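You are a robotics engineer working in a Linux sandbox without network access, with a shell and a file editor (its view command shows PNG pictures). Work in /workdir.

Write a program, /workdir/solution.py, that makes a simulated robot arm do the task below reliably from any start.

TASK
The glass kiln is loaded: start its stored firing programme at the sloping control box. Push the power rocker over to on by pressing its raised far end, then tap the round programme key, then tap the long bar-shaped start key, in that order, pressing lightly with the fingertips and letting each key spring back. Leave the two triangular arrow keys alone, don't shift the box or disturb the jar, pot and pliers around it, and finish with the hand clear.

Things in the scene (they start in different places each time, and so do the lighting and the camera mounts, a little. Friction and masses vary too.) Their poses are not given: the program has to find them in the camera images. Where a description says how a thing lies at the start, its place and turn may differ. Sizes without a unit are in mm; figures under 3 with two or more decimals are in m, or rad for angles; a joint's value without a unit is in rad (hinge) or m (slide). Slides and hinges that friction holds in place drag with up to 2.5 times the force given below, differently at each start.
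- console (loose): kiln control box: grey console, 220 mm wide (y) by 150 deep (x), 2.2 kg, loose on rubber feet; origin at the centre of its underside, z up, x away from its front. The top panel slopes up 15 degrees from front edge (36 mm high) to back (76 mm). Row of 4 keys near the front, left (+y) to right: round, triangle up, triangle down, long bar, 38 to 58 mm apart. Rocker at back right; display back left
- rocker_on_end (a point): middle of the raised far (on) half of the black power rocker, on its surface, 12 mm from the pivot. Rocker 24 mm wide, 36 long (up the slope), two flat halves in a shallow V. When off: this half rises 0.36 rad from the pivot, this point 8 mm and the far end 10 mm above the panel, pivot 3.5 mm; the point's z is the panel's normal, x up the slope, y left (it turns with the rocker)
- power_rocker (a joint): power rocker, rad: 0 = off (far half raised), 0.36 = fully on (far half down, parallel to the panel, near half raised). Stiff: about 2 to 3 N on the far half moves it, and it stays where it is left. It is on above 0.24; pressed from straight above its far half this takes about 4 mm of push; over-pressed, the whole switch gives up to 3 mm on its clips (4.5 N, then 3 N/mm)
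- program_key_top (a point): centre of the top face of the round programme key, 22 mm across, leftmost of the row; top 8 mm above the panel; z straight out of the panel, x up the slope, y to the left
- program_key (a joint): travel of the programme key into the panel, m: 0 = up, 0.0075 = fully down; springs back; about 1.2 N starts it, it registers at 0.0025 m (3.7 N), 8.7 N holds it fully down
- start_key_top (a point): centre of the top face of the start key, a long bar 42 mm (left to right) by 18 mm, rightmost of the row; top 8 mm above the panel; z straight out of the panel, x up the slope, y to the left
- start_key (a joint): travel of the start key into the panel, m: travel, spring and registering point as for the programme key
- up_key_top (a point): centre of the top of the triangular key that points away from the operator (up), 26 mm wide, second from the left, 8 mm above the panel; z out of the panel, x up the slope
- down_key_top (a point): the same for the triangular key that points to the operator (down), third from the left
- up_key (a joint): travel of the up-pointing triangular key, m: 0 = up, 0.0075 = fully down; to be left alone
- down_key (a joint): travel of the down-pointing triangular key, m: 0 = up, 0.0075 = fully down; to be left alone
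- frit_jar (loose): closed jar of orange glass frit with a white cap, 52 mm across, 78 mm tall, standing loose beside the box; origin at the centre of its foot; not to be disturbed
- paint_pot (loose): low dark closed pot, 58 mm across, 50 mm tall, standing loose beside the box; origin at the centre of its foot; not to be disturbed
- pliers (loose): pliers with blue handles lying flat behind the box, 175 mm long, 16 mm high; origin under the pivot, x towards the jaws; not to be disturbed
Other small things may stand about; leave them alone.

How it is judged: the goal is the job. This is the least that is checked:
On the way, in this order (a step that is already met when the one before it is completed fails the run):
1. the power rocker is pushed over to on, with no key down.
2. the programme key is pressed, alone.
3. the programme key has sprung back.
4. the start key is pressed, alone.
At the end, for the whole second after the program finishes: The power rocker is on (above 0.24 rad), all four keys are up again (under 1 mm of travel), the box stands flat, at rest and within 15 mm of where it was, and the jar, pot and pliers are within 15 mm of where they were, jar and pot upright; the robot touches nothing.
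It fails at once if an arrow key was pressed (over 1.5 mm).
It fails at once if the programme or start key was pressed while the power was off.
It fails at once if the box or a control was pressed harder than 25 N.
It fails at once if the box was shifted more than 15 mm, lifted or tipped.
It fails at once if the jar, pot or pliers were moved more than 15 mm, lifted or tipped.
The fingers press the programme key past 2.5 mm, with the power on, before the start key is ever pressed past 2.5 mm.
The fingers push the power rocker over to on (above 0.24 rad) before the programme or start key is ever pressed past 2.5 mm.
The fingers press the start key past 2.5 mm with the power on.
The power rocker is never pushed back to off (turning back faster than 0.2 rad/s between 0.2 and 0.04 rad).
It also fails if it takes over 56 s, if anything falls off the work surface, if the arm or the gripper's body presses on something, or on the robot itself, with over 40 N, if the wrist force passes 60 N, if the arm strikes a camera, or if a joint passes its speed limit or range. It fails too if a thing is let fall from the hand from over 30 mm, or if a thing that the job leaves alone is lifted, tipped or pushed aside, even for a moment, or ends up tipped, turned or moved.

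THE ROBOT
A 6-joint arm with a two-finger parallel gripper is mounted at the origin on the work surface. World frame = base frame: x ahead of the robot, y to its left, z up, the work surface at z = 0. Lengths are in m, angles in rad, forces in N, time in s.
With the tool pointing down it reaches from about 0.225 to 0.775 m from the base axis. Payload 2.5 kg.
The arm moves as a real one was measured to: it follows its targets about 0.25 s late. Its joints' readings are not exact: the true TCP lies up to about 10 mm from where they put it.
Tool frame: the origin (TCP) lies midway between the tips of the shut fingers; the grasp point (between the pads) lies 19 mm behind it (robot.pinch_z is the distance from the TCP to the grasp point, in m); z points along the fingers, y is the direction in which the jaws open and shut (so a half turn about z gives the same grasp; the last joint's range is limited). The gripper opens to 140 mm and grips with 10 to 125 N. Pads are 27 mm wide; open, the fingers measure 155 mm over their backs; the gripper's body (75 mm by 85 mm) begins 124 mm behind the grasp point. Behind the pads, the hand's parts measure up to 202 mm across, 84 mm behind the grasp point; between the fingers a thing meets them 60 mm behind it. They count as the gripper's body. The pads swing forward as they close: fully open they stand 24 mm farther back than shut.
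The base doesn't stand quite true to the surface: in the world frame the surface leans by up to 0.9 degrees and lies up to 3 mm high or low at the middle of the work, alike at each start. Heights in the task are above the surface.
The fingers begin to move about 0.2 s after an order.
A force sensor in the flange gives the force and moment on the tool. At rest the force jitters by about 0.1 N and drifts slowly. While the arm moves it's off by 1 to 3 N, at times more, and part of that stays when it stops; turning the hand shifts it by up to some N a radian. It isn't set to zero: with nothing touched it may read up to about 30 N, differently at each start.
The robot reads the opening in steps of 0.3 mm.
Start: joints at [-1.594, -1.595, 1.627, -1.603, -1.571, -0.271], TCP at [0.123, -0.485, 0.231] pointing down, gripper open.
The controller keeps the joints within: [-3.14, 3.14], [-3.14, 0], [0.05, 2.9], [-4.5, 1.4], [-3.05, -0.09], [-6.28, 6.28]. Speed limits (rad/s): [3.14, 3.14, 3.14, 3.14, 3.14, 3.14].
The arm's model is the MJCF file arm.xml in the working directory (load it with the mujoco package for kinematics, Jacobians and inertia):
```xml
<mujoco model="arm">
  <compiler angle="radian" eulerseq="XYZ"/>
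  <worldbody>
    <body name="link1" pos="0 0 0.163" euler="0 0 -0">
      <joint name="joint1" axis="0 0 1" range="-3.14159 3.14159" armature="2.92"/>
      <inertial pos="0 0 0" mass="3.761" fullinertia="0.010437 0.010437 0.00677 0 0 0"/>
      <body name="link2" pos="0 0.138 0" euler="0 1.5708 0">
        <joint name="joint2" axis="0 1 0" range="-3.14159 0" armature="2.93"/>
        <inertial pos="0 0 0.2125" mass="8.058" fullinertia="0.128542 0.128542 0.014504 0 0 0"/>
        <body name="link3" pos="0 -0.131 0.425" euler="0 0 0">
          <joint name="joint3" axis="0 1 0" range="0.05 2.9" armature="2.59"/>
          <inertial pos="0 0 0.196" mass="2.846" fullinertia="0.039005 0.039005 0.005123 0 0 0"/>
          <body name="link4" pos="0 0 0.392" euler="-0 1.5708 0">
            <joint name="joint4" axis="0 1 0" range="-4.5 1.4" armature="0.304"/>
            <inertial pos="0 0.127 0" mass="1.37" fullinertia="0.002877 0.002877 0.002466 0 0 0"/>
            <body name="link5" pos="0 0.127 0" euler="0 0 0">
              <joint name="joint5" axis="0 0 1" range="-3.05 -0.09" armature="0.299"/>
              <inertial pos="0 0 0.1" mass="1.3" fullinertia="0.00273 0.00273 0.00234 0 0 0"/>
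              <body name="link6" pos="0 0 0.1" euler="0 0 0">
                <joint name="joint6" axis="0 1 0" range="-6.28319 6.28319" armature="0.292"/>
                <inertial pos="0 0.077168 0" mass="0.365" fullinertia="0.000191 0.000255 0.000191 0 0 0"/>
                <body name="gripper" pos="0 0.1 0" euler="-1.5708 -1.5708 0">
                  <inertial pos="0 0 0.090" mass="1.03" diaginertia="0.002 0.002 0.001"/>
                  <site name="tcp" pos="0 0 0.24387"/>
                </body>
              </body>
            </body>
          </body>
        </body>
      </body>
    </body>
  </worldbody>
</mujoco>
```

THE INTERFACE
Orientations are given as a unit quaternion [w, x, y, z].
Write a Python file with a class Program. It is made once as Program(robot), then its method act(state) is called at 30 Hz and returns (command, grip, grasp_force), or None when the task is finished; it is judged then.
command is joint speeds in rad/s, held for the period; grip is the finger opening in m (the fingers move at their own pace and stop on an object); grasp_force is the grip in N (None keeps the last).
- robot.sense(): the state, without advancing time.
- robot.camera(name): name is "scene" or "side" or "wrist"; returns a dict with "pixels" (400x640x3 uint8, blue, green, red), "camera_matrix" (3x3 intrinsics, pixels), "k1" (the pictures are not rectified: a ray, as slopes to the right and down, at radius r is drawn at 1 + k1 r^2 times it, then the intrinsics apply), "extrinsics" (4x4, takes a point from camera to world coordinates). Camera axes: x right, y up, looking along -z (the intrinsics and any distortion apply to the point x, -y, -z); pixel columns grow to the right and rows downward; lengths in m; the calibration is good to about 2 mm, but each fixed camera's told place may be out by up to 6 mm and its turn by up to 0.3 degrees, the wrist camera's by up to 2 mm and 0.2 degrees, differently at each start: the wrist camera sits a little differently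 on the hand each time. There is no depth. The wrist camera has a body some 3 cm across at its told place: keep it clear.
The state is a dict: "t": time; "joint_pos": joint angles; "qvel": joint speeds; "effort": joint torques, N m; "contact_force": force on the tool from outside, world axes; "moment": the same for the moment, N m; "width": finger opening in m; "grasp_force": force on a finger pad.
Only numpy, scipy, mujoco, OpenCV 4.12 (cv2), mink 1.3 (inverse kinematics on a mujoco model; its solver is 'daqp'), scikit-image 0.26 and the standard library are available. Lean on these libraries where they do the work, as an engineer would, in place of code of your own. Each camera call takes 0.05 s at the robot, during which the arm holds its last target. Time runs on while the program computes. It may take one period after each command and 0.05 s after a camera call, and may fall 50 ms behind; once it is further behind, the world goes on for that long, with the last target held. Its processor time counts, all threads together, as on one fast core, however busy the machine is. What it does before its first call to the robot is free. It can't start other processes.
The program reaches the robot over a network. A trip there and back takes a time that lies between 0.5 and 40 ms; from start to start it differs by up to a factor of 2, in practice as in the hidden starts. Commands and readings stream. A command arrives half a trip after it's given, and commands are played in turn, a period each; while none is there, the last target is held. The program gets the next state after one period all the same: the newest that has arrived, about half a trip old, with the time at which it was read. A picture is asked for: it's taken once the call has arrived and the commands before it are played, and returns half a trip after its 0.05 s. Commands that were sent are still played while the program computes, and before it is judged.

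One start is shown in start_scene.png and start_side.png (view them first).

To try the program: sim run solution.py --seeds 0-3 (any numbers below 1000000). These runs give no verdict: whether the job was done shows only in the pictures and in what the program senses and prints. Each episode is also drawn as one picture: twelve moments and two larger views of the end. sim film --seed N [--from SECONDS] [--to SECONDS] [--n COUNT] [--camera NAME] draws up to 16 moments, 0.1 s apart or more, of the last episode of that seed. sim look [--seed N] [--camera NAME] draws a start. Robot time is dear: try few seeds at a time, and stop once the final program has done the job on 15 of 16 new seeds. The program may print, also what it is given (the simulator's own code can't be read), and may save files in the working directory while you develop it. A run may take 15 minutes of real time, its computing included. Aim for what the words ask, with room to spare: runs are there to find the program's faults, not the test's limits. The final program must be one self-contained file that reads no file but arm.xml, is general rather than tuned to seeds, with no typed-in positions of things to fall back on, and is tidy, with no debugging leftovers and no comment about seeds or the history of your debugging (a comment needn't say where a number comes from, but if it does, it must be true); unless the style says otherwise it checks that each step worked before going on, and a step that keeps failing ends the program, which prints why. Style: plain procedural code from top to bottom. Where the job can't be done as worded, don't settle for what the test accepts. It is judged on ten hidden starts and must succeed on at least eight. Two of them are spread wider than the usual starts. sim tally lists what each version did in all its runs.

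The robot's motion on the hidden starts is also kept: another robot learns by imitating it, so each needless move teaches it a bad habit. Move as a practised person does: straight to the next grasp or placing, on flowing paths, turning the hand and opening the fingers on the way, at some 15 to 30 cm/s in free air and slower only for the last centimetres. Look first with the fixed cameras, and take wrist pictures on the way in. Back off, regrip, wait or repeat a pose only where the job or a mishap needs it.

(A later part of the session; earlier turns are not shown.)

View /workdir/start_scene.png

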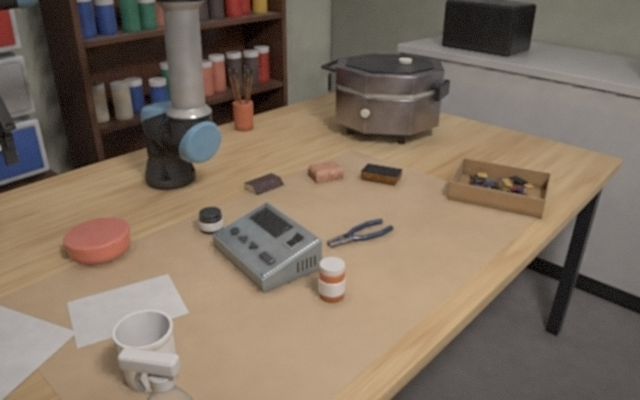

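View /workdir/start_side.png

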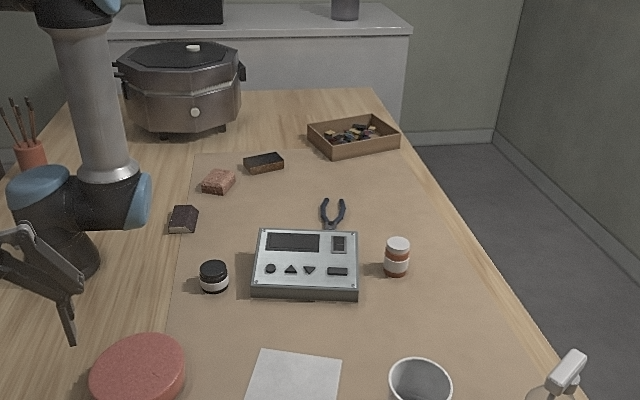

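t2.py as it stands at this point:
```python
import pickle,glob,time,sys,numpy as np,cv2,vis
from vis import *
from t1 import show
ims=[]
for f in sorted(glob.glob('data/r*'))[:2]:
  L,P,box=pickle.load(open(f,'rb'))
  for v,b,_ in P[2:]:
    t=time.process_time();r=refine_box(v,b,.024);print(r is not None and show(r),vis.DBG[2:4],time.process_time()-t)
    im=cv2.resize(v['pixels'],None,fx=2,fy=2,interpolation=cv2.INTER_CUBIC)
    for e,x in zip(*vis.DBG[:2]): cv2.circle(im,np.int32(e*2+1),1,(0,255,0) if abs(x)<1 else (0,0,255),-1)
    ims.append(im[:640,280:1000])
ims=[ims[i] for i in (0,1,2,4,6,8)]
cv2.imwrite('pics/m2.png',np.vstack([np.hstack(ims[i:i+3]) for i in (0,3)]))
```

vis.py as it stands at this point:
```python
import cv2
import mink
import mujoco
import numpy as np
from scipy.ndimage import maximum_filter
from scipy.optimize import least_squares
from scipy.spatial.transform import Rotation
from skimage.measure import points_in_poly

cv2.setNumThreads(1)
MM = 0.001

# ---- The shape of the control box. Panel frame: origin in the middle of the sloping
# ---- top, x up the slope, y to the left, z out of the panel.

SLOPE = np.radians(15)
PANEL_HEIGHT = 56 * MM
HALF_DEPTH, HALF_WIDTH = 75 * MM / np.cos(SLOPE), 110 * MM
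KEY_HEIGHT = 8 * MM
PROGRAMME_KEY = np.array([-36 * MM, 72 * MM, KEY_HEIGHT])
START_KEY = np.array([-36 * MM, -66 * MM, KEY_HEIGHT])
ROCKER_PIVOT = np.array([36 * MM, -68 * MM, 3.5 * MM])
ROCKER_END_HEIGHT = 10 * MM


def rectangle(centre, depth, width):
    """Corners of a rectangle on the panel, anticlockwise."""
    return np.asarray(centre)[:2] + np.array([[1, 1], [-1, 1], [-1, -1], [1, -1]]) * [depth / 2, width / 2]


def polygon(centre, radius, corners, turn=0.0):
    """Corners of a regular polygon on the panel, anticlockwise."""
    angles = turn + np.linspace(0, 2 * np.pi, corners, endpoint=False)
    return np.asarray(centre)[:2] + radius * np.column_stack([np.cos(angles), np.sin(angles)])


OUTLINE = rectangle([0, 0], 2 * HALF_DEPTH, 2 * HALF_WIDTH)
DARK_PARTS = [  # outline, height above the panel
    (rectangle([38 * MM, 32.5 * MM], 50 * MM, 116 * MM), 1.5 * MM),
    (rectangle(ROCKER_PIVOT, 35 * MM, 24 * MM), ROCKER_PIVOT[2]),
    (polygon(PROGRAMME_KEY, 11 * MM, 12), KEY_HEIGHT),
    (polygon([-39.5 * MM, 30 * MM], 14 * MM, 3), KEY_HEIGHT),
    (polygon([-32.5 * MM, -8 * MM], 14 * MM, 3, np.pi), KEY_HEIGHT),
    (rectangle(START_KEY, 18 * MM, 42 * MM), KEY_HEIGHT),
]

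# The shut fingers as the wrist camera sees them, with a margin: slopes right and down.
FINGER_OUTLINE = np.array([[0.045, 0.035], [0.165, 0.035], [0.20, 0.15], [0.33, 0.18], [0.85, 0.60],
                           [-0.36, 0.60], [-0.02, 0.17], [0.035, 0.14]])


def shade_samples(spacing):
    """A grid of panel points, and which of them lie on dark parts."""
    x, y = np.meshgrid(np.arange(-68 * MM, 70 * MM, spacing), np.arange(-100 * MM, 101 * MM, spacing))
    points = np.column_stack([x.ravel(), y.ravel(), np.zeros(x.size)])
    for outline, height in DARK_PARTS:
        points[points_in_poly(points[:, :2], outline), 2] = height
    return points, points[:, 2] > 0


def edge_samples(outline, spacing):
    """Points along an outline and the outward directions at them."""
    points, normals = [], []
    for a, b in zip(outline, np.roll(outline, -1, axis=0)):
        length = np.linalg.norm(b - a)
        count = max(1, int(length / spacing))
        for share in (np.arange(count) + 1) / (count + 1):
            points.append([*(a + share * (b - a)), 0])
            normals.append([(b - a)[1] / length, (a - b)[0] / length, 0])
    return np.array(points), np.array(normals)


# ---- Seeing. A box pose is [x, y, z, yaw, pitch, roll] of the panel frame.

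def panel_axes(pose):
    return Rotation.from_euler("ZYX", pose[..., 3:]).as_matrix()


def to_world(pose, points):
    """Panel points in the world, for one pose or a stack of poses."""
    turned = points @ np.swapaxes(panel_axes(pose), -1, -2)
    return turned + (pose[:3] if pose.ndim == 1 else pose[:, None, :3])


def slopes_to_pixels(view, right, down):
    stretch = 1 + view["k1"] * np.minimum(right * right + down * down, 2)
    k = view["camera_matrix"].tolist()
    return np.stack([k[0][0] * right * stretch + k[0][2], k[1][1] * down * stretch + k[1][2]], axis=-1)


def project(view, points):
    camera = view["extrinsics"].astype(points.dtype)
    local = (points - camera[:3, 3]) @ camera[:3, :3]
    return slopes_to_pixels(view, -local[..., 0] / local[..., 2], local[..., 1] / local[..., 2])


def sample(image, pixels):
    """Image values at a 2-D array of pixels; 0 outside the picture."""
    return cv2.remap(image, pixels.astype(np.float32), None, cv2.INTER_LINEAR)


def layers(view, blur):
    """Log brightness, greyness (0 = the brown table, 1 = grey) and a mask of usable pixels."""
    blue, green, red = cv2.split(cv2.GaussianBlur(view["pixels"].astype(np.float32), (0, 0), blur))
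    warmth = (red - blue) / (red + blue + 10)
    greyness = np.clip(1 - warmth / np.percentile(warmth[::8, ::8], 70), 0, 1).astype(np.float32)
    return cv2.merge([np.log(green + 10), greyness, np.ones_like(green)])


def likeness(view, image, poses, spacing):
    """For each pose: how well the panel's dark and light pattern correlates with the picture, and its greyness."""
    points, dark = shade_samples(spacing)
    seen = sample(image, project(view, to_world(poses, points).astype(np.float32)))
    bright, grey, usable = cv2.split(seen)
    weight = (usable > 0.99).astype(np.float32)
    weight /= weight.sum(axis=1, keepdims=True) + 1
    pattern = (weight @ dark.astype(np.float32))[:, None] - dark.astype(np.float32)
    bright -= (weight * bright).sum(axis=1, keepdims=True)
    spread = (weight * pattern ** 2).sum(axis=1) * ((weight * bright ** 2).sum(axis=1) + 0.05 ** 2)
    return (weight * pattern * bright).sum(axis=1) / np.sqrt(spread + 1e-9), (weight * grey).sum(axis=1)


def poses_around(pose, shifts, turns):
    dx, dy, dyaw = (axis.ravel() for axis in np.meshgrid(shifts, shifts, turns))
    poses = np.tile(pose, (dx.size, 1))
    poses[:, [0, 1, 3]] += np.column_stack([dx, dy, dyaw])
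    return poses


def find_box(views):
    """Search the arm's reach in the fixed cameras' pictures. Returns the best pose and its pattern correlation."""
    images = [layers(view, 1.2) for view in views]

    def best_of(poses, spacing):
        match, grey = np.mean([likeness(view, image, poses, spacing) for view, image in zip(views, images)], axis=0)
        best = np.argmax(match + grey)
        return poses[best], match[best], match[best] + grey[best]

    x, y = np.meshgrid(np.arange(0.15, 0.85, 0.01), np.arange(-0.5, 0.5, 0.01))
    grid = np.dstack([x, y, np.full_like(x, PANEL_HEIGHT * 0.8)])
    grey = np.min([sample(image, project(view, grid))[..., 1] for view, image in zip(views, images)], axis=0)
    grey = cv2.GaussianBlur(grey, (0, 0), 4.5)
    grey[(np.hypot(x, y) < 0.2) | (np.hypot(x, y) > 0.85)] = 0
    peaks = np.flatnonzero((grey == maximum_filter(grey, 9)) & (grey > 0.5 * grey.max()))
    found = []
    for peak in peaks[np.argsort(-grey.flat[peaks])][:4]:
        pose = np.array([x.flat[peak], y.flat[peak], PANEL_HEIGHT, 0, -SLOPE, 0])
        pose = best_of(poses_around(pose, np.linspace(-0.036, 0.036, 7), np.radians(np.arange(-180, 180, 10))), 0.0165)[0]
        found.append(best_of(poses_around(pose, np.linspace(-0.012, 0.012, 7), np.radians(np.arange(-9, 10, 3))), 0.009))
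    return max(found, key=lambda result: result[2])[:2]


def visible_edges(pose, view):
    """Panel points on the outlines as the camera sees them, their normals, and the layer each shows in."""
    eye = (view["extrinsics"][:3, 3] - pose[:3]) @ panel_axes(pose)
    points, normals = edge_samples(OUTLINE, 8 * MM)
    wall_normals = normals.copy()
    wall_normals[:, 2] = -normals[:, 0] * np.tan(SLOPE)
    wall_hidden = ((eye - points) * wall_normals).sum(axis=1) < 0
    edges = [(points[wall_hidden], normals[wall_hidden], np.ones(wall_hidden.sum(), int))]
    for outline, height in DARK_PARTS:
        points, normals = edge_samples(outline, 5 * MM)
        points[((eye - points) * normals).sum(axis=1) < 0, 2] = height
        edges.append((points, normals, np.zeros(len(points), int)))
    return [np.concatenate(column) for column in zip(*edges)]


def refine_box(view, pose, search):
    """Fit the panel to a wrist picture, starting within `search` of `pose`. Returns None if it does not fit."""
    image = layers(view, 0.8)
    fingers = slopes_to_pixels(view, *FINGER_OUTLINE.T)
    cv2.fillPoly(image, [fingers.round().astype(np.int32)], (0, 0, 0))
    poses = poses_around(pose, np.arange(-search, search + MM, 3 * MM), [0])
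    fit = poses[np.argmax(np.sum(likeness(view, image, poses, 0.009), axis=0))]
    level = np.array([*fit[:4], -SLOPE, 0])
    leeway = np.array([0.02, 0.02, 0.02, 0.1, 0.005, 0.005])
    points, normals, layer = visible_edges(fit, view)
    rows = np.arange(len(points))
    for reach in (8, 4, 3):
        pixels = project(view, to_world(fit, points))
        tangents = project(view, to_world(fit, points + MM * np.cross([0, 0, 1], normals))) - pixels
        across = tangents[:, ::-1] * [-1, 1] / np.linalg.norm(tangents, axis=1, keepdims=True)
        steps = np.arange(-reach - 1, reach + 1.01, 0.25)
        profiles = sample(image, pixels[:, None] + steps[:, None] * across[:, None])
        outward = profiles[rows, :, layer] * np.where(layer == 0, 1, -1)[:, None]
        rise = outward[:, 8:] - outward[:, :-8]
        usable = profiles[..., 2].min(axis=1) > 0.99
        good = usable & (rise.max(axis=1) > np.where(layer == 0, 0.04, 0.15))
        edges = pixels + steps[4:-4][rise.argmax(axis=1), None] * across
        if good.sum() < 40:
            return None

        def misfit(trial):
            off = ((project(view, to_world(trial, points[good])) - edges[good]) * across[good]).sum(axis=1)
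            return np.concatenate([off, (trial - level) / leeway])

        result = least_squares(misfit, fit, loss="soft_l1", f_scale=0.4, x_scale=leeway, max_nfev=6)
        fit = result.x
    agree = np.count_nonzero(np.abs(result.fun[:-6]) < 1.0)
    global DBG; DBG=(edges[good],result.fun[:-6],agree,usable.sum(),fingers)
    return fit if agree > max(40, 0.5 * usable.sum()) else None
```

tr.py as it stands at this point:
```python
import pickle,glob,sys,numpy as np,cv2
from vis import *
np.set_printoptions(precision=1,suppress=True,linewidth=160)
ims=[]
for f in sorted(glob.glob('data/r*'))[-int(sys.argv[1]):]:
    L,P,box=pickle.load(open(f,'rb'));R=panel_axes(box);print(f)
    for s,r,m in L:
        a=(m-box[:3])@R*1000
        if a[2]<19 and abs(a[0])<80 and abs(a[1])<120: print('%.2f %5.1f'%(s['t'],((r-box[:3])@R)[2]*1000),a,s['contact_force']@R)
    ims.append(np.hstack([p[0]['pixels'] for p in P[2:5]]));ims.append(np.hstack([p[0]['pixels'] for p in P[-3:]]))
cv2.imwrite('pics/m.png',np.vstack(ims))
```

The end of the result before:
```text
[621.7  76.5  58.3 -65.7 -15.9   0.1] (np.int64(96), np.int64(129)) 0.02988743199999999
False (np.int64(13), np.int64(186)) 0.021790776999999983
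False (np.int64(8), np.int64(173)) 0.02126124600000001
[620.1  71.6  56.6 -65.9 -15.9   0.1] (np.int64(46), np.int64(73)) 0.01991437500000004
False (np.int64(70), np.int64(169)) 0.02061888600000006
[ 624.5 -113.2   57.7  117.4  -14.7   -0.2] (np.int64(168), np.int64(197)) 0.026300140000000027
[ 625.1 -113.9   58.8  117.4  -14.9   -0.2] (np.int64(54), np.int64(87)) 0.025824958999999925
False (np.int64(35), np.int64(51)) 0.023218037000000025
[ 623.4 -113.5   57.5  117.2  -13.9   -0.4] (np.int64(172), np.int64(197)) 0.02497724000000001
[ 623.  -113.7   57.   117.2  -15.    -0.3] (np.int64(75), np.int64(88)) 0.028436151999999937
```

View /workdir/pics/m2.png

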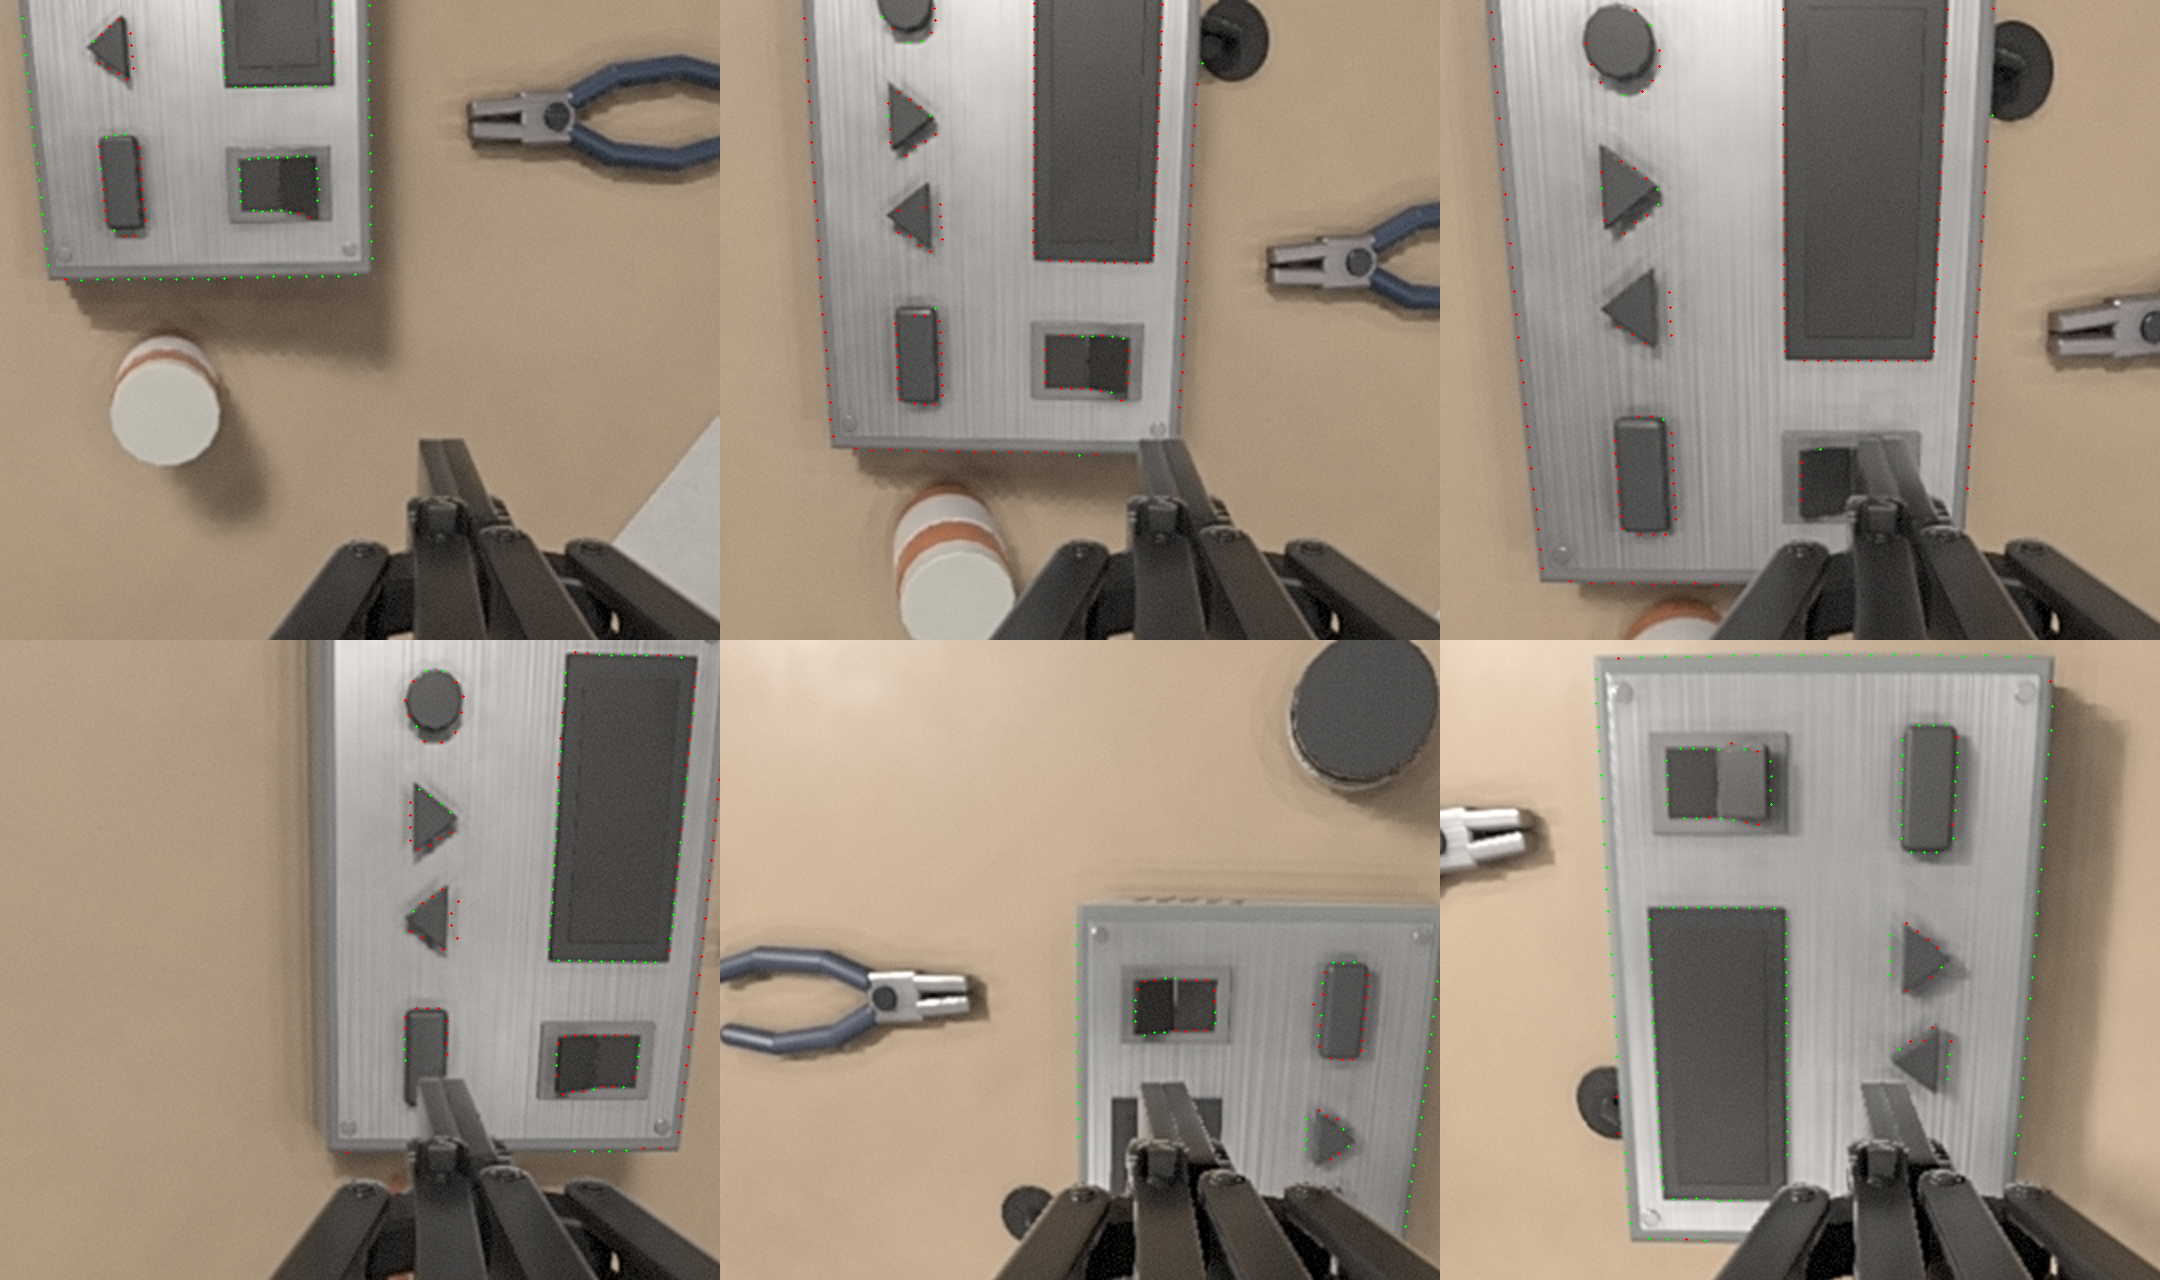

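```bash
cd /workdir; python - <<'E'
s=open('vis.py').read()
a=s.index("        def misfit(trial):");b=s.index("    global DBG")
s=s[:a]+'''        nudged = project(view, to_world(fit + np.diag(leeway) * 0.01, points))
        jacobian = ((nudged - pixels) * across).sum(axis=2).T[good] / 0.01
        off = steps[4:-4][rise.argmax(axis=1)][good]
        change, doubt = np.zeros(6), np.ones(len(off))
        for _ in range(8):
            weighted = jacobian.T / doubt
            change = np.linalg.solve(weighted @ jacobian + np.eye(6), weighted @ off + (level - fit) / leeway)
            misfit = off - jacobian @ change
            doubt = 1 + (misfit / 0.6) ** 2
        fit = fit + change * leeway
    agree = np.count_nonzero(np.abs(misfit) < 1.0)
'''+s[b:].replace("result.fun[:-6]","misfit")
open('vis.py','w').write(s)
E
OMP_NUM_THREADS=1 python t2.py; cat > t3.py <<'E'
import pickle,glob,time,sys,numpy as np,cv2,vis
from vis import *
g=np.stack(np.meshgrid(np.arange(-15,-57,-.125),np.arange(95,-95,-.125),indexing='ij'),-1)/1000
fs=sorted(glob.glob('data/r*'));ims=[]
for f,i in ((0,3),(0,4),(0,6),(1,5),(1,2)):
  L,P,box=pickle.load(open(fs[f],'rb'));v,b,_=P[i];p=refine_box(v,b,.024)
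  X=np.dstack([g,np.full(g.shape[:2],.008)]);im=cv2.remap(v['pixels'],project(v,to_world(p,X.reshape(-1,3))).reshape(g.shape).astype('f4'),None,cv2.INTER_CUBIC)
  for o,h in DARK_PARTS: cv2.polylines(im,[np.int32(np.c_[95-o[:,1]*1000,-15-o[:,0]*1000]*8)],True,(0,255,0))
  ims.append(im)
cv2.imwrite('pics/m.png',np.vstack(ims))
E
python t3.py
```

View /workdir/pics/m.png

```text
[621.9  76.2  57.3 -65.7 -15.1   0. ] (np.int64(101), np.int64(129)) 0.02082755599999997
[622.7  76.1  57.7 -66.  -15.1  -0. ] (np.int64(144), np.int64(184)) 0.016462732000000035
[622.5  76.3  58.4 -65.9 -14.9   0.4] (np.int64(127), np.int64(174)) 0.01854523500000005
[623.2  75.1  59.6 -65.9 -15.    0.1] (np.int64(63), np.int64(75)) 0.01704570300000008
[624.   76.4  59.9 -66.1 -14.8   0.2] (np.int64(119), np.int64(168)) 0.01907099499999998
[ 624.6 -113.3   58.   117.4  -14.9   -0.1] (np.int64(166), np.int64(197)) 0.014360851000000063
[ 624.8 -114.    58.9  117.2  -15.    -0.1] (np.int64(57), np.int64(87)) 0.014403500999999985
False (np.int64(28), np.int64(51)) 0.014926420999999968
[ 623.6 -113.6   57.4  117.2  -14.7   -0.2] (np.int64(164), np.int64(196)) 0.0151546119999999
[ 623.1 -113.8   57.3  117.3  -15.    -0.1] (np.int64(74), np.int64(88)) 0.014809481000000013
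```

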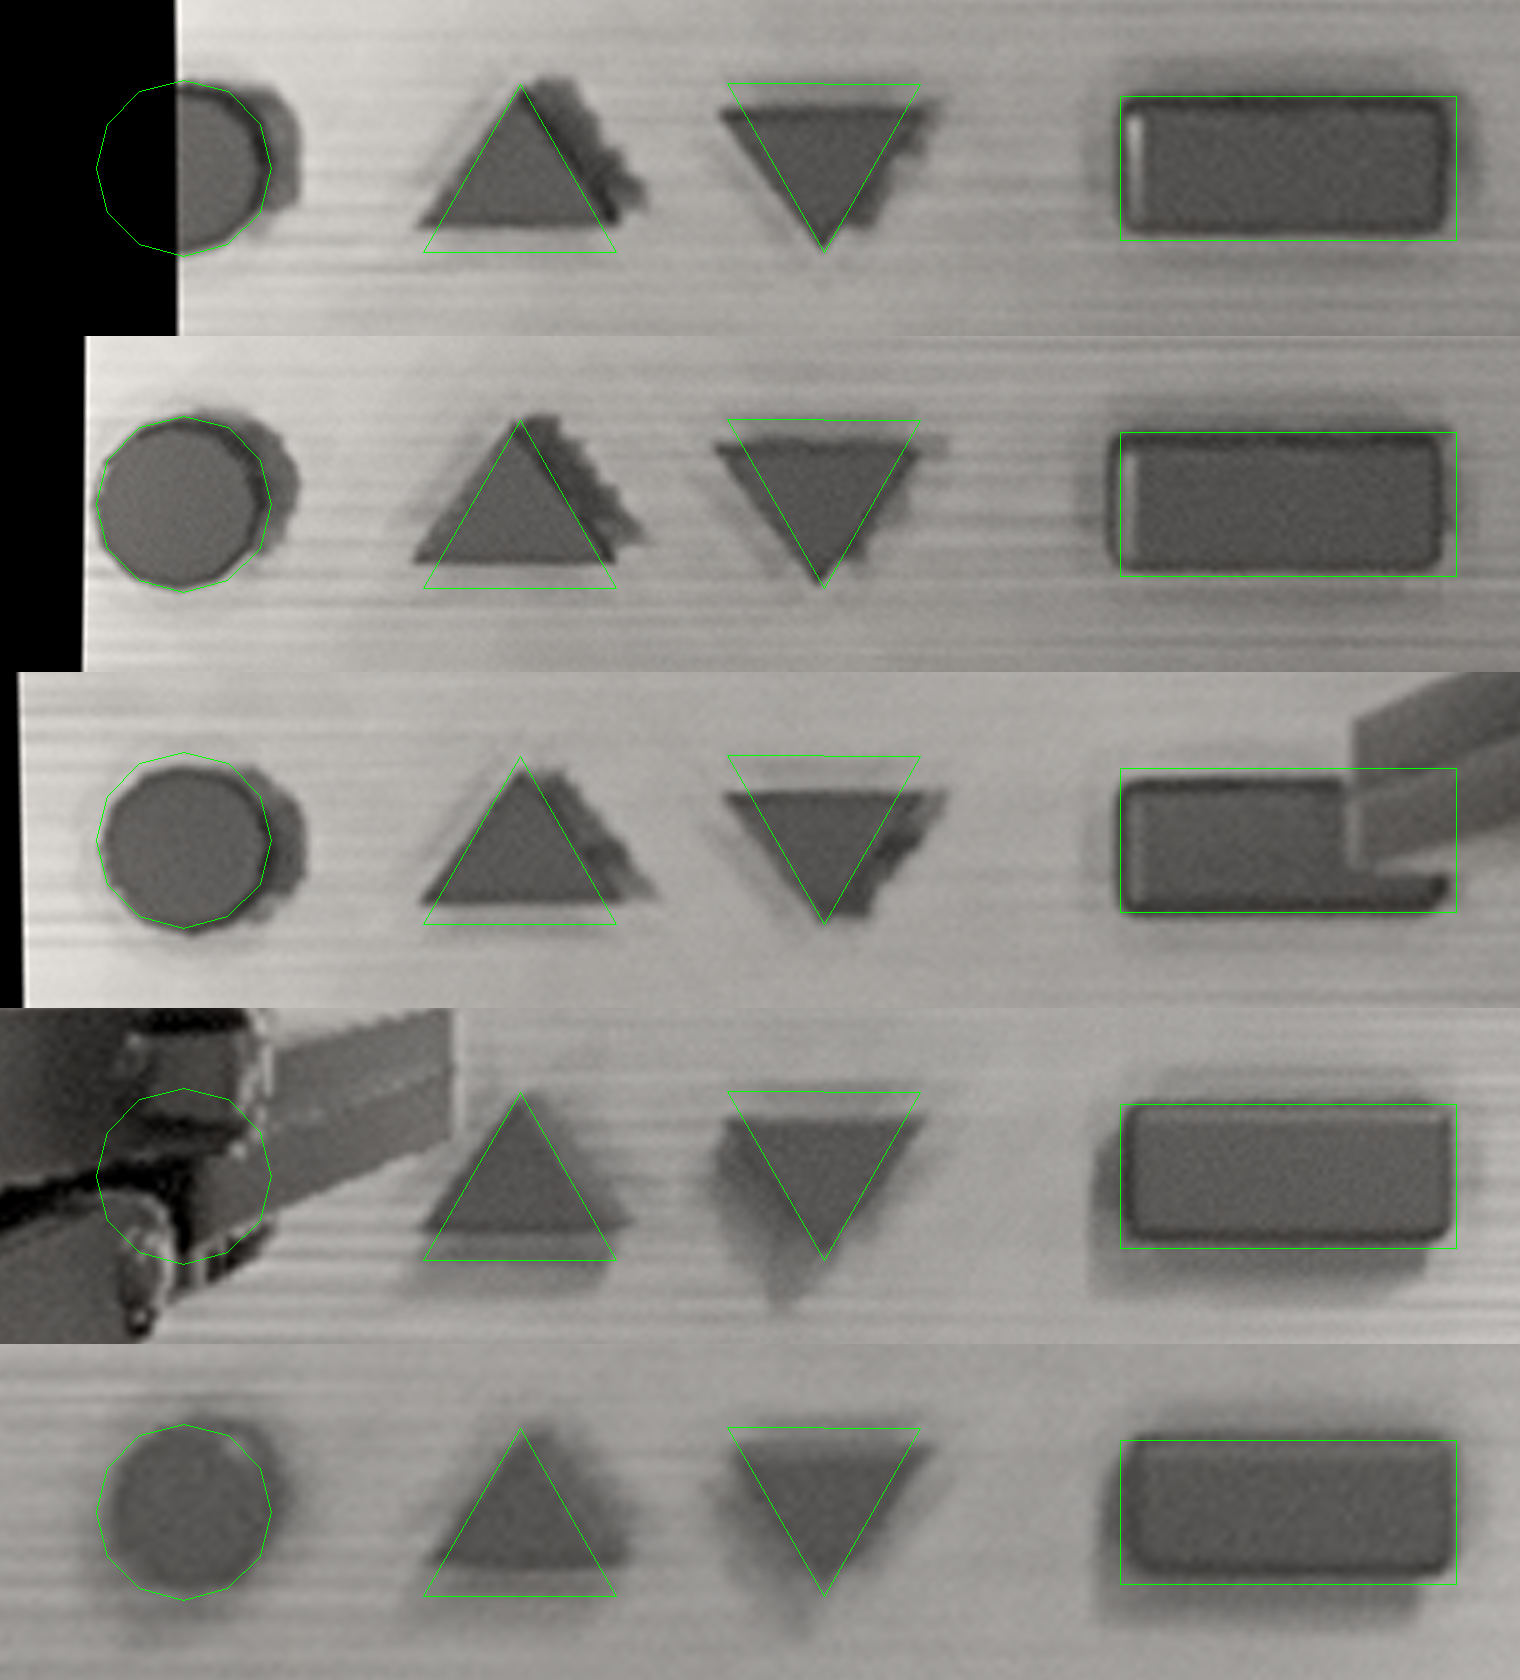

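```bash
cd /workdir; cat > solution.py <<'E'
"""Start the kiln programme: power rocker on, tap the programme key, tap the start key.

The fixed cameras find the control box, wrist pictures on the way in refine its pose,
and the shut fingertips press each control along the panel's normal, by feel.
Everything that moves the arm is a generator that yields one joint-speed command a period.
"""
from types import SimpleNamespace

import cv2
import mink
import mujoco
import numpy as np
from scipy.interpolate import BPoly
from scipy.ndimage import maximum_filter
from scipy.spatial.transform import Rotation
from skimage.measure import points_in_poly

cv2.setNumThreads(1)
MM = 0.001

# ---- Motion and touch.

PERIOD = 1 / 30
SERVO_LAG = 0.11          # s; targets are led by this much to make up for the servos' slow response
PICTURE_PAUSE = 0.08      # s for which a picture holds the target
JOINT_SPEED = 2.5         # rad/s
CRUISE, CREEP, CRAWL = 0.28, 0.02, 0.004   # m/s: in free air, near a control, at the end of a press
ACCELERATION = 0.7        # m/s^2
STANDOFF = 7 * MM         # height above a control at which pressing begins
WRIST_PICTURES = (0.15, 0.06)   # m of path left when they are taken
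TOUCH_FORCE, MOST_FORCE = 0.9, 12.0        # N
GRIP_FORCE = 20.0         # N
ATTEMPTS = 3

# ---- The shape of the box, in the panel frame: origin in the middle of the sloping top,
# ---- x up the slope, y to the left, z out of the panel.

SLOPE = np.radians(15)
PANEL_HEIGHT = 56 * MM    # of the panel's middle above the work surface


def rectangle(x, y, z, depth, width):
    return [(x + i * depth / 2, y + j * width / 2, z) for i, j in ((1, 1), (-1, 1), (-1, -1), (1, -1))]


# Anticlockwise outlines of the top faces.
PANEL = MM * np.array(rectangle(0, 0, 0, 150 / np.cos(SLOPE), 220))
DISPLAY = MM * np.array(rectangle(38, 32.5, 1.5, 50, 116))
ROCKER_OFF = MM * np.array([(53, -56, 10), (36, -56, 3.5), (18, -56, 3.5), (18, -80, 3.5), (36, -80, 3.5), (53, -80, 10)])
ROUND_KEY = MM * np.array([(-36 + 11 * np.cos(a), 72 + 11 * np.sin(a), 8) for a in np.radians(np.arange(0, 360, 30))])
UP_KEY = MM * np.array([(-25.5, 30, 8), (-43.5, 43, 8), (-43.5, 17, 8)])
DOWN_KEY = MM * np.array([(-46.5, -8, 8), (-28.5, -21, 8), (-28.5, 5, 8)])
BAR_KEY = MM * np.array(rectangle(-36, -66, 8, 18, 42))
DARK_PARTS = (DISPLAY, ROCKER_OFF, ROUND_KEY, UP_KEY, DOWN_KEY, BAR_KEY)

# A press has worked once the fingertips have gone `stroke` past the first touch and feel `force`.
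# On the rocker the flat tips cover the raised far end and stay clear of the half that rises.
ROCKER = SimpleNamespace(name="power rocker", spot=MM * np.array([49, -68, 10]), stroke=6 * MM, force=5.0)
PROGRAMME_KEY = SimpleNamespace(name="programme key", spot=ROUND_KEY.mean(axis=0), stroke=3.5 * MM, force=4.7)
START_KEY = SimpleNamespace(name="start key", spot=BAR_KEY.mean(axis=0), stroke=3.5 * MM, force=4.7)

# The shut fingers as the wrist camera sees them, with a margin: slopes to the right and down.
FINGERS_IN_VIEW = np.array([(0.045, 0.035), (0.165, 0.035), (0.20, 0.14), (0.33, 0.17), (0.90, 0.60),
                            (-0.38, 0.60), (-0.03, 0.16), (0.035, 0.13)])


class Failure(Exception):
    """A step could not be done; the message says why."""


# ---- Seeing. A box pose is [x, y, z, yaw, pitch, roll] of the panel frame in the world.

def panel_axes(pose):
    return Rotation.from_euler("ZYX", pose[..., 3:]).as_matrix()


def to_world(pose, points):
    """Panel points in the world, for one pose or a stack of poses."""
    turned = points @ np.swapaxes(panel_axes(pose), -1, -2)
    return turned + (pose[:3] if pose.ndim == 1 else pose[:, None, :3])


def slopes_to_pixels(view, right, down):
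    stretch = 1 + view["k1"] * np.minimum(right * right + down * down, 2)
    (fx, _, cx), (_, fy, cy), _ = view["camera_matrix"].tolist()
    return np.stack([fx * right * stretch + cx, fy * down * stretch + cy], axis=-1)


def project(view, points):
    camera = view["extrinsics"].astype(points.dtype)
    local = (points - camera[:3, 3]) @ camera[:3, :3]
    return slopes_to_pixels(view, -local[..., 0] / local[..., 2], local[..., 1] / local[..., 2])


def sample(view, pixels):
    """The view's layers at a 2-D array of pixels; zero outside the picture."""
    return cv2.remap(view["layers"], pixels.astype(np.float32), None, cv2.INTER_LINEAR)


def take_picture(robot, name):
    """A view with three layers: log brightness, greyness (0 = the brown table, 1 = grey) and usable pixels."""
    view = dict(robot.camera(name))
    blue, green, red = cv2.split(cv2.GaussianBlur(view["pixels"].astype(np.float32), (0, 0), 1.0))
    warmth = (red - blue) / (red + blue + 10)
    greyness = np.clip(1 - warmth / np.percentile(warmth[::8, ::8], 70), 0, 1).astype(np.float32)
    view["layers"] = cv2.merge([np.log(green + 10), greyness, np.ones_like(green)])
    if name == "wrist":
        fingers = slopes_to_pixels(view, *FINGERS_IN_VIEW.T)
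        cv2.fillPoly(view["layers"], [fingers.round().astype(np.int32)], (0, 0, 0))
    return view


def panel_grid(spacing):
    """A grid of points over the panel; those on dark parts stand above z = 0."""
    x, y = np.meshgrid(np.arange(-68 * MM, 70 * MM, spacing), np.arange(-100 * MM, 101 * MM, spacing))
    points = np.column_stack([x.ravel(), y.ravel(), np.zeros(x.size)])
    for outline in DARK_PARTS:
        points[points_in_poly(points[:, :2], outline[:, :2]), 2] = outline[:, 2].mean()
    return points


def likeness(view, poses, points):
    """For each pose: the correlation of the panel's dark and light pattern with the picture, and its greyness."""
    bright, grey, usable = cv2.split(sample(view, project(view, to_world(poses, points).astype(np.float32))))
    weight = (usable > 0.99).astype(np.float32)
    weight /= weight.sum(axis=1, keepdims=True) + 1
    dark = (points[:, 2] > 0).astype(np.float32)
    pattern = (weight @ dark)[:, None] - dark
    bright -= (weight * bright).sum(axis=1, keepdims=True)
    spread = (weight * pattern ** 2).sum(axis=1) * ((weight * bright ** 2).sum(axis=1) + 0.05 ** 2)
    return (weight * pattern * bright).sum(axis=1) / np.sqrt(spread + 1e-9), (weight * grey).sum(axis=1)


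def best_pose_near(views, pose, shift, steps, degrees, spacing):
    """Try a grid of shifts and turns of `pose`. Returns the best score and its pose."""
    shifts = np.linspace(-shift, shift, steps)
    changes = np.stack(np.meshgrid(shifts, shifts, np.radians(degrees)), axis=-1).reshape(-1, 3)
    poses = np.tile(pose, (len(changes), 1))
    poses[:, [0, 1, 3]] += changes
    points = panel_grid(spacing)
    scores = np.mean([likeness(view, poses, points) for view in views], axis=(0, 1))
    return scores.max(), poses[scores.argmax()]


def find_box(views):
    """Search the arm's reach for grey patches, and take the one that looks most like the panel."""
    x, y = np.meshgrid(np.arange(0.1, 0.85, 0.01), np.arange(-0.5, 0.5, 0.01))
    plane = np.dstack([x, y, np.full_like(x, 0.8 * PANEL_HEIGHT)])
    grey = np.min([sample(view, project(view, plane))[..., 1] for view in views], axis=0)
    grey = cv2.GaussianBlur(grey, (0, 0), 4.5)
    grey[(np.hypot(x, y) < 0.2) | (np.hypot(x, y) > 0.85)] = 0
    peaks = np.flatnonzero((grey == maximum_filter(grey, 9)) & (grey > 0.5 * grey.max()))
    best_score, box = 0.4, None
    for peak in peaks[np.argsort(-grey.flat[peaks])][:4]:
        pose = np.array([x.flat[peak], y.flat[peak], PANEL_HEIGHT, 0, -SLOPE, 0])
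        _, pose = best_pose_near(views, pose, 48 * MM, 9, np.arange(-180, 180, 10), 12 * MM)
        score, pose = best_pose_near(views, pose, 12 * MM, 7, np.arange(-9, 10, 3), 8 * MM)
        if score > best_score:
            best_score, box = score, pose
    return box


def points_along(outline, spacing):
    """Points along an outline, and the outward directions at them."""
    points, normals = [], []
    for start, edge in zip(outline, np.roll(outline, -1, axis=0) - outline):
        length = np.linalg.norm(edge[:2])
        count = max(1, int(length / spacing))
        points += [start + edge * (i + 1) / (count + 1) for i in range(count)]
        normals += [[edge[1] / length, -edge[0] / length, 0]] * count
    return np.array(points), np.array(normals)


def silhouettes(view, pose):
    """Points where the panel ends against the table and the dark parts against the panel.

    Returns the points, their outward directions, and which of them belong to dark parts.
    """
    eye = (view["extrinsics"][:3, 3] - pose[:3]) @ panel_axes(pose)
    points, normals = points_along(PANEL, 8 * MM)
    walls = normals - np.outer(normals[:, 0], [0, 0, np.tan(SLOPE)])
    wall_hidden = ((eye - points) * walls).sum(axis=1) < 0
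    edges = [(points[wall_hidden], normals[wall_hidden], np.zeros(wall_hidden.sum(), bool))]
    for outline in DARK_PARTS:
        points, normals = points_along(outline, 5 * MM)
        points[((eye - points) * normals).sum(axis=1) > 0, 2] = 0   # a side that is seen ends at its foot
        edges.append((points, normals, np.ones(len(points), bool)))
    return [np.concatenate(column) for column in zip(*edges)]


def refine_box(view, pose, closely_known):
    """Fit the box's outlines to the edges in a wrist picture. Returns the pose, or None if they do not fit."""
    if closely_known:
        leeway = np.array([MM, MM, MM, 0.005, 0.003, 0.003])
    else:
        leeway = np.array([20 * MM, 20 * MM, 10 * MM, 0.1, 0.005, 0.005])
        _, pose = best_pose_near([view], pose, 32 * MM, 17, [0], 9 * MM)
    points, normals, dark = silhouettes(view, pose)
    fit = pose
    for reach in (8, 5, 3, 3):
        pixels = project(view, to_world(fit, points))
        along = project(view, to_world(fit, points + MM * np.cross([0, 0, 1], normals))) - pixels
        across = along[:, ::-1] * [-1, 1] / np.linalg.norm(along, axis=1, keepdims=True)
        steps = np.arange(-reach - 1, reach + 1.01, 0.25)
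        bright, grey, usable = cv2.split(sample(view, pixels[:, None] + steps[:, None] * across[:, None]))
        profiles = np.where(dark[:, None], bright, -0.3 * grey)
        rise = profiles[:, 8:] - profiles[:, :-8]
        in_view = usable.min(axis=1) > 0.99
        found = in_view & (rise.max(axis=1) > 0.04)
        offsets = steps[4:-4][rise.argmax(axis=1)][found]

        # One Gauss-Newton step in units of the leeway, reweighted to ignore shadows and glints.
        nudged = project(view, to_world(fit + 0.01 * np.diag(leeway), points))
        jacobian = ((nudged - pixels) * across).sum(axis=2).T[found] / 0.01
        doubt = np.ones(len(offsets))
        for _ in range(8):
            weighted = jacobian.T / doubt
            change = np.linalg.solve(weighted @ jacobian + np.eye(6), weighted @ offsets + (pose - fit) / leeway)
            misfit = offsets - jacobian @ change
            doubt = 1 + (misfit / 0.6) ** 2
        fit = fit + change * leeway
    agree = np.abs(misfit) < 1.2
    enough = agree.sum() >= max(40, 0.5 * in_view.sum())
    pattern_fits = agree[dark[found]].sum() >= max(20, 0.4 * in_view[dark].sum())
    return fit if enough and pattern_fits else None


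# ---- Moving. `arm` holds the robot, its newest state, the aimed-at TCP pose and the box's pose.

def tcp_pose(arm):
    """Position and orientation of the TCP by the newest joint readings."""
    arm.reading.update(arm.state["joint_pos"])
    pose = arm.reading.get_transform_frame_to_world("tcp", "site")
    return pose.translation(), Rotation.from_matrix(pose.rotation().as_matrix())


def step(arm, position, hand, elapsed=PERIOD, lead=SERVO_LAG):
    """Aim the TCP at a pose for one period, and note where it is and what it feels."""
    rotation = mink.SO3.from_matrix(hand.as_matrix())
    arm.task.set_target(mink.SE3.from_rotation_and_translation(rotation, position))
    before = arm.plan.q
    for _ in range(2):
        arm.plan.integrate_inplace(mink.solve_ik(arm.plan, [arm.task], 1.0, "daqp", 1e-5), 1.0)
    target = arm.plan.q + lead * (arm.plan.q - before) / elapsed
    speeds = (target - arm.sent) / PERIOD
    speeds /= max(1.0, np.abs(speeds).max() / JOINT_SPEED)
    arm.sent = arm.sent + speeds * PERIOD
    arm.position, arm.hand = position, hand
    arm.state = yield speeds
    arm.felt.append((tcp_pose(arm)[0], arm.state["contact_force"]))


def pressing_hand(box, side):
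    """The hand square to the panel with its pads' width along the key row; `side` picks the half turn."""
    x, y, z = panel_axes(box).T
    return Rotation.from_matrix(np.column_stack([side * y, side * x, -z]))


def nearer_side(arm):
    """The half turn that takes less turning, given that the base carries the hand part of the way round."""
    swing = np.arctan2(arm.box[1], arm.box[0]) - np.arctan2(arm.position[1], arm.position[0])
    carried = Rotation.from_euler("z", 2 / 3 * swing) * arm.hand
    return min((1, -1), key=lambda side: (pressing_hand(arm.box, side) * carried.inv()).magnitude())


def glide(arm, goal, leave, arrive, pictures=()):
    """Move on one curve to the panel point `goal`, turning the hand on the way.

    The curve sets off along the vector `leave` and comes in along the panel's normal from `arrive` above
    the goal. Wrist pictures correct the box's pose and the rest of the curve; if none of them shows the
    box, the arm stops short.
    """
    end = to_world(arm.box, goal)
    corners = [arm.position, arm.position + leave, end + arrive * panel_axes(arm.box)[:, 2], end]
    curve = BPoly(np.array(corners)[:, None], [0, 1])
    knots = np.linspace(0, 1, 200)
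    lengths = np.append(0, np.cumsum(np.linalg.norm(np.diff(curve(knots), axis=0), axis=1)))
    first_hand, last_hand = arm.hand, pressing_hand(arm.box, arm.side)
    turn = (last_hand * first_hand.inv()).as_rotvec()
    pictures = list(pictures)
    error, correction = np.zeros(6), np.zeros(6)
    left, speed, elapsed, braking = lengths[-1], CREEP, PERIOD, False
    while left > 0 and speed > CRAWL:
        gain = (-2 if braking else 1) * ACCELERATION * elapsed
        speed = np.clip(speed + gain, 0, min(CRUISE, CREEP + 4 * left))
        correction += (error - correction) * min(1, 2 * speed * elapsed / left)
        left -= speed * elapsed
        done = lengths[-1] - left
        share = min(1, done / (0.85 * lengths[-1]))
        hand = Rotation.from_rotvec(correction[3:]) * Rotation.from_rotvec(turn * share ** 2 * (3 - 2 * share))
        pause = PICTURE_PAUSE if pictures and left < pictures[0] else 0
        position = curve(np.interp(done, lengths, knots)) + correction[:3]
        yield from step(arm, position, hand * first_hand, elapsed, SERVO_LAG + pause / 2)
        elapsed = PERIOD + pause
        if pause:
            pictures.pop(0)
            fit = refine_box(take_picture(arm.robot, "wrist"), arm.box, arm.box_seen)
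            if fit is not None:
                arm.box, arm.box_seen = fit, True
                twist = pressing_hand(fit, arm.side) * last_hand.inv()
                error = np.append(to_world(fit, goal) - end, twist.as_rotvec())
            braking = not pictures and not arm.box_seen


def above(control, height):
    return control.spot + [0, 0, height]


def hop_to(arm, control):
    """Arc over the keys to just above a control."""
    yield from glide(arm, above(control, STANDOFF), 0.04 * panel_axes(arm.box)[:, 2], 0.04)


def look_again(arm):
    """After a mishap: rise until the wrist camera sees the whole panel, and find the box afresh."""
    for attempt in range(ATTEMPTS):
        viewpoint = np.array([0, -arm.side * 0.09, 0.13 + 0.04 * attempt])
        yield from glide(arm, viewpoint, 0.08 * panel_axes(arm.box)[:, 2], 0)
        for _ in range(6):
            yield from step(arm, arm.position, arm.hand)
        view = take_picture(arm.robot, "wrist")
        box = find_box([view])
        fit = None if box is None else refine_box(view, box, False)
        if fit is not None:
            arm.box, arm.box_seen = fit, True
            arm.side = nearer_side(arm)
            return
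    raise Failure("the wrist camera cannot make out the control box")


def press(arm, control):
    """Press the control below the fingertips and ease off it again. Returns what was felt."""
    normal = panel_axes(arm.box)[:, 2]
    lowest = to_world(arm.box, control.spot) @ normal - control.stroke - STANDOFF
    for _ in range(4):
        yield from step(arm, arm.position - normal * CREEP * PERIOD, arm.hand)
    unloaded = np.mean([force for _, force in arm.felt[-4:]], axis=0) @ normal
    touch, peak = arm.felt[-1][0] @ normal, 0.0
    while True:
        height, force = np.array(arm.felt[-1]) @ normal - [0, unloaded]
        peak = max(peak, force)
        if force < TOUCH_FORCE and peak < 2 * TOUCH_FORCE:
            touch = height
        worked = touch - height >= control.stroke and force >= control.force
        aimed = arm.position @ normal
        if worked or force > MOST_FORCE or aimed < lowest:
            break
        # The arm runs on after its target, so the target slows down before the stroke is complete.
        speed = np.clip((aimed - (touch - control.stroke - MM)) / 0.06, CRAWL, CREEP)
        yield from step(arm, arm.position - normal * speed * PERIOD, arm.hand)
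    print(f"{control.name}: pushed {(touch - height) / MM:.1f} mm with {force:.1f} N")
    release = len(arm.felt)
    while arm.position @ normal < touch - MM:
        yield from step(arm, arm.position + normal * 1.5 * CREEP * PERIOD, arm.hand)
    return SimpleNamespace(worked=worked, normal=normal, unloaded=unloaded, touch=touch, release=release)


def operate(arm, control):
    """Press a control; if it does not feel right, look at the box and try again."""
    for attempt in range(ATTEMPTS):
        if attempt:
            yield from look_again(arm)
            yield from hop_to(arm, control)
        result = yield from press(arm, control)
        if result.worked:
            return result
    yield from withdraw(arm, control)
    raise Failure(f"the {control.name} did not give as it should in {ATTEMPTS} attempts")


def withdraw(arm, control):
    yield from glide(arm, above(control, 0.08), 0.02 * panel_axes(arm.box)[:, 2], -0.02)


def check_sprung_back(arm, key, result):
    """A key that springs back still pushes on the rising fingertips above its registering point."""
    heights, forces = (np.array(arm.felt[result.release:]) @ result.normal).T
    bottom = heights.argmin()
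    rising = np.maximum.accumulate(heights[bottom:])
    if np.interp(result.touch - 2 * MM, rising, forces[bottom:]) - result.unloaded < 0.5:
        raise Failure(f"the {key.name} did not spring back")


# ---- The job.

def start_kiln(arm):
    arm.sent = arm.state["joint_pos"].copy()
    arm.plan.update(arm.sent)
    arm.position, arm.hand = tcp_pose(arm)

    for _ in range(ATTEMPTS):
        arm.box = find_box([take_picture(arm.robot, name) for name in ("scene", "side")])
        if arm.box is not None:
            break
    else:
        raise Failure("the fixed cameras do not show the control box")
    arm.side = nearer_side(arm)

    level_start = (arm.box[:3] - arm.position) * [0.5, 0.5, 0]
    yield from glide(arm, above(ROCKER, STANDOFF), level_start, 0.17, WRIST_PICTURES)
    if not arm.box_seen:
        print("the box is not where the fixed cameras put it; looking again")
        yield from look_again(arm)
        yield from hop_to(arm, ROCKER)
    yield from operate(arm, ROCKER)

    yield from hop_to(arm, PROGRAMME_KEY)
    tap = yield from operate(arm, PROGRAMME_KEY)
    yield from hop_to(arm, START_KEY)
    check_sprung_back(arm, PROGRAMME_KEY, tap)

    tap = yield from operate(arm, START_KEY)
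    yield from withdraw(arm, START_KEY)
    check_sprung_back(arm, START_KEY, tap)
    print("done: power on, programme and start keys tapped")


class Program:
    def __init__(self, robot):
        model = mujoco.MjModel.from_xml_path("arm.xml")
        self.arm = SimpleNamespace(robot=robot, plan=mink.Configuration(model), reading=mink.Configuration(model),
                                   task=mink.FrameTask("tcp", "site", 1.0, 0.3), felt=[], box_seen=False)
        self.job = None

    def act(self, state):
        try:
            if self.job is None:
                self.arm.state = state
                self.job = start_kiln(self.arm)
                speeds = next(self.job)
            else:
                speeds = self.job.send(state)
        except StopIteration:
            return None
        except Failure as failure:
            print("stopped:", failure)
            return None
        return speeds, 0.0, GRIP_FORCE
E
cat > t4.py <<'E'
import pickle,glob,time,numpy as np,cv2
from solution import *
np.set_printoptions(precision=1,suppress=True,linewidth=160)
def show(p): return None if p is None else np.r_[p[:3]*1000,np.degrees(p[3:])]
def tp(v,n): return take_picture(SimpleNamespace(camera=lambda _:v),n)
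def coarse(a,b):
    V=[tp(a,'scene'),tp(b,'side')];t=time.process_time();p=find_box(V);t=time.process_time()-t
    s=best_pose_near(V,p,0,1,[0],.008)[0];s2=best_pose_near(V,p,.048,13,np.arange(30,331,6),.008)[0]
    # box removed from the search: best other place
    print(show(p),'%.2f other-yaw %.2f  %.2fs'%(s,s2,t));return p
if __name__=='__main__':
  for f in sorted(glob.glob('data/g*')):
    d=pickle.load(open(f,'rb'));coarse(d['scene'],d['side'])
  rng=np.random.default_rng(0)
  for f in sorted(glob.glob('data/r*')):
    L,P,box=pickle.load(open(f,'rb'));p=coarse(P[0][0],P[1][0])
    t=time.process_time();a=refine_box(tp(P[2][0],'wrist'),p,False);t=time.process_time()-t;b=refine_box(tp(P[3][0],'wrist'),a,True);print(show(a),show(b),t)
    for i in (2,3):
      v=tp(P[i][0],'wrist');r=[refine_box(v,b+rng.uniform(-1,1,6)*[.025,.025,.01,.07,.01,.01],False) for k in range(40)]
      e=np.array([np.abs(to_world(x,ROCKER.spot)-to_world(b,ROCKER.spot))*1000 for x in r if x is not None]);print(' perturbed',len(e),e.max(0),'flip',refine_box(v,b+[0,0,0,np.pi,0,0],False),'wrist-only',show(find_box([v])))
E
OMP_NUM_THREADS=1 python t4.py
```

```text
[624.  78.  56. -63. -15.   0.] 0.63 other-yaw 0.46  0.19s
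[ 630. -104.   56.  117.  -15.    0.] 0.89 other-yaw 0.65  0.16s
[566. -42.  56.  70. -15.   0.] 0.90 other-yaw 0.59  0.08s
[596. -80.  56. -60. -15.   0.] 0.67 other-yaw 0.51  0.13s
[498. 166.  56. -23. -15.   0.] 0.67 other-yaw 0.49  0.12s
[502.  10.  56. -23. -15.   0.] 0.56 other-yaw 0.36  0.19s
[488.  70.  56. -23. -15.   0.] 0.70 other-yaw 0.46  0.13s
[514. -16.  56.  20. -15.   0.] 0.81 other-yaw 0.52  0.18s
[ 508. -156.   56.   50.  -15.    0.] 0.84 other-yaw 0.52  0.12s
[602.  70.  56.  70. -15.   0.] 0.83 other-yaw 0.60  0.06s
[602.  90.  56. -80. -15.   0.] 0.60 other-yaw 0.40  0.12s
[522.  46.  56.   0. -15.   0.] 0.71 other-yaw 0.46  0.12s
[624.  78.  56. -63. -15.   0.] 0.63 other-yaw 0.46  0.12s
[621.8  76.2  57.9 -65.6 -15.1   0.1] [622.5  76.   57.7 -65.8 -15.1   0.1] 0.012588850000000207
 perturbed 40 [0.8 0.4 1.3] flip None wrist-only [620.  74.  56. -67. -15.   0.]
 perturbed 40 [0.2 0.5 0.8] flip None wrist-only [622.  76.  56. -64. -15.   0.]
[ 630. -104.   56.  117.  -15.    0.] 0.89 other-yaw 0.65  0.11s
[ 624.6 -113.3   58.1  117.4  -14.9   -0.1] [ 624.9 -113.7   58.5  117.4  -14.8   -0.1] 0.010910419000000005
 perturbed 40 [0.6 0.8 1.7] flip None wrist-only [ 624. -116.   56.  117.  -15.    0.]
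 perturbed 40 [1.6 0.6 2.1] flip None wrist-only [ 624. -114.   56.  117.  -15.    0.]
```

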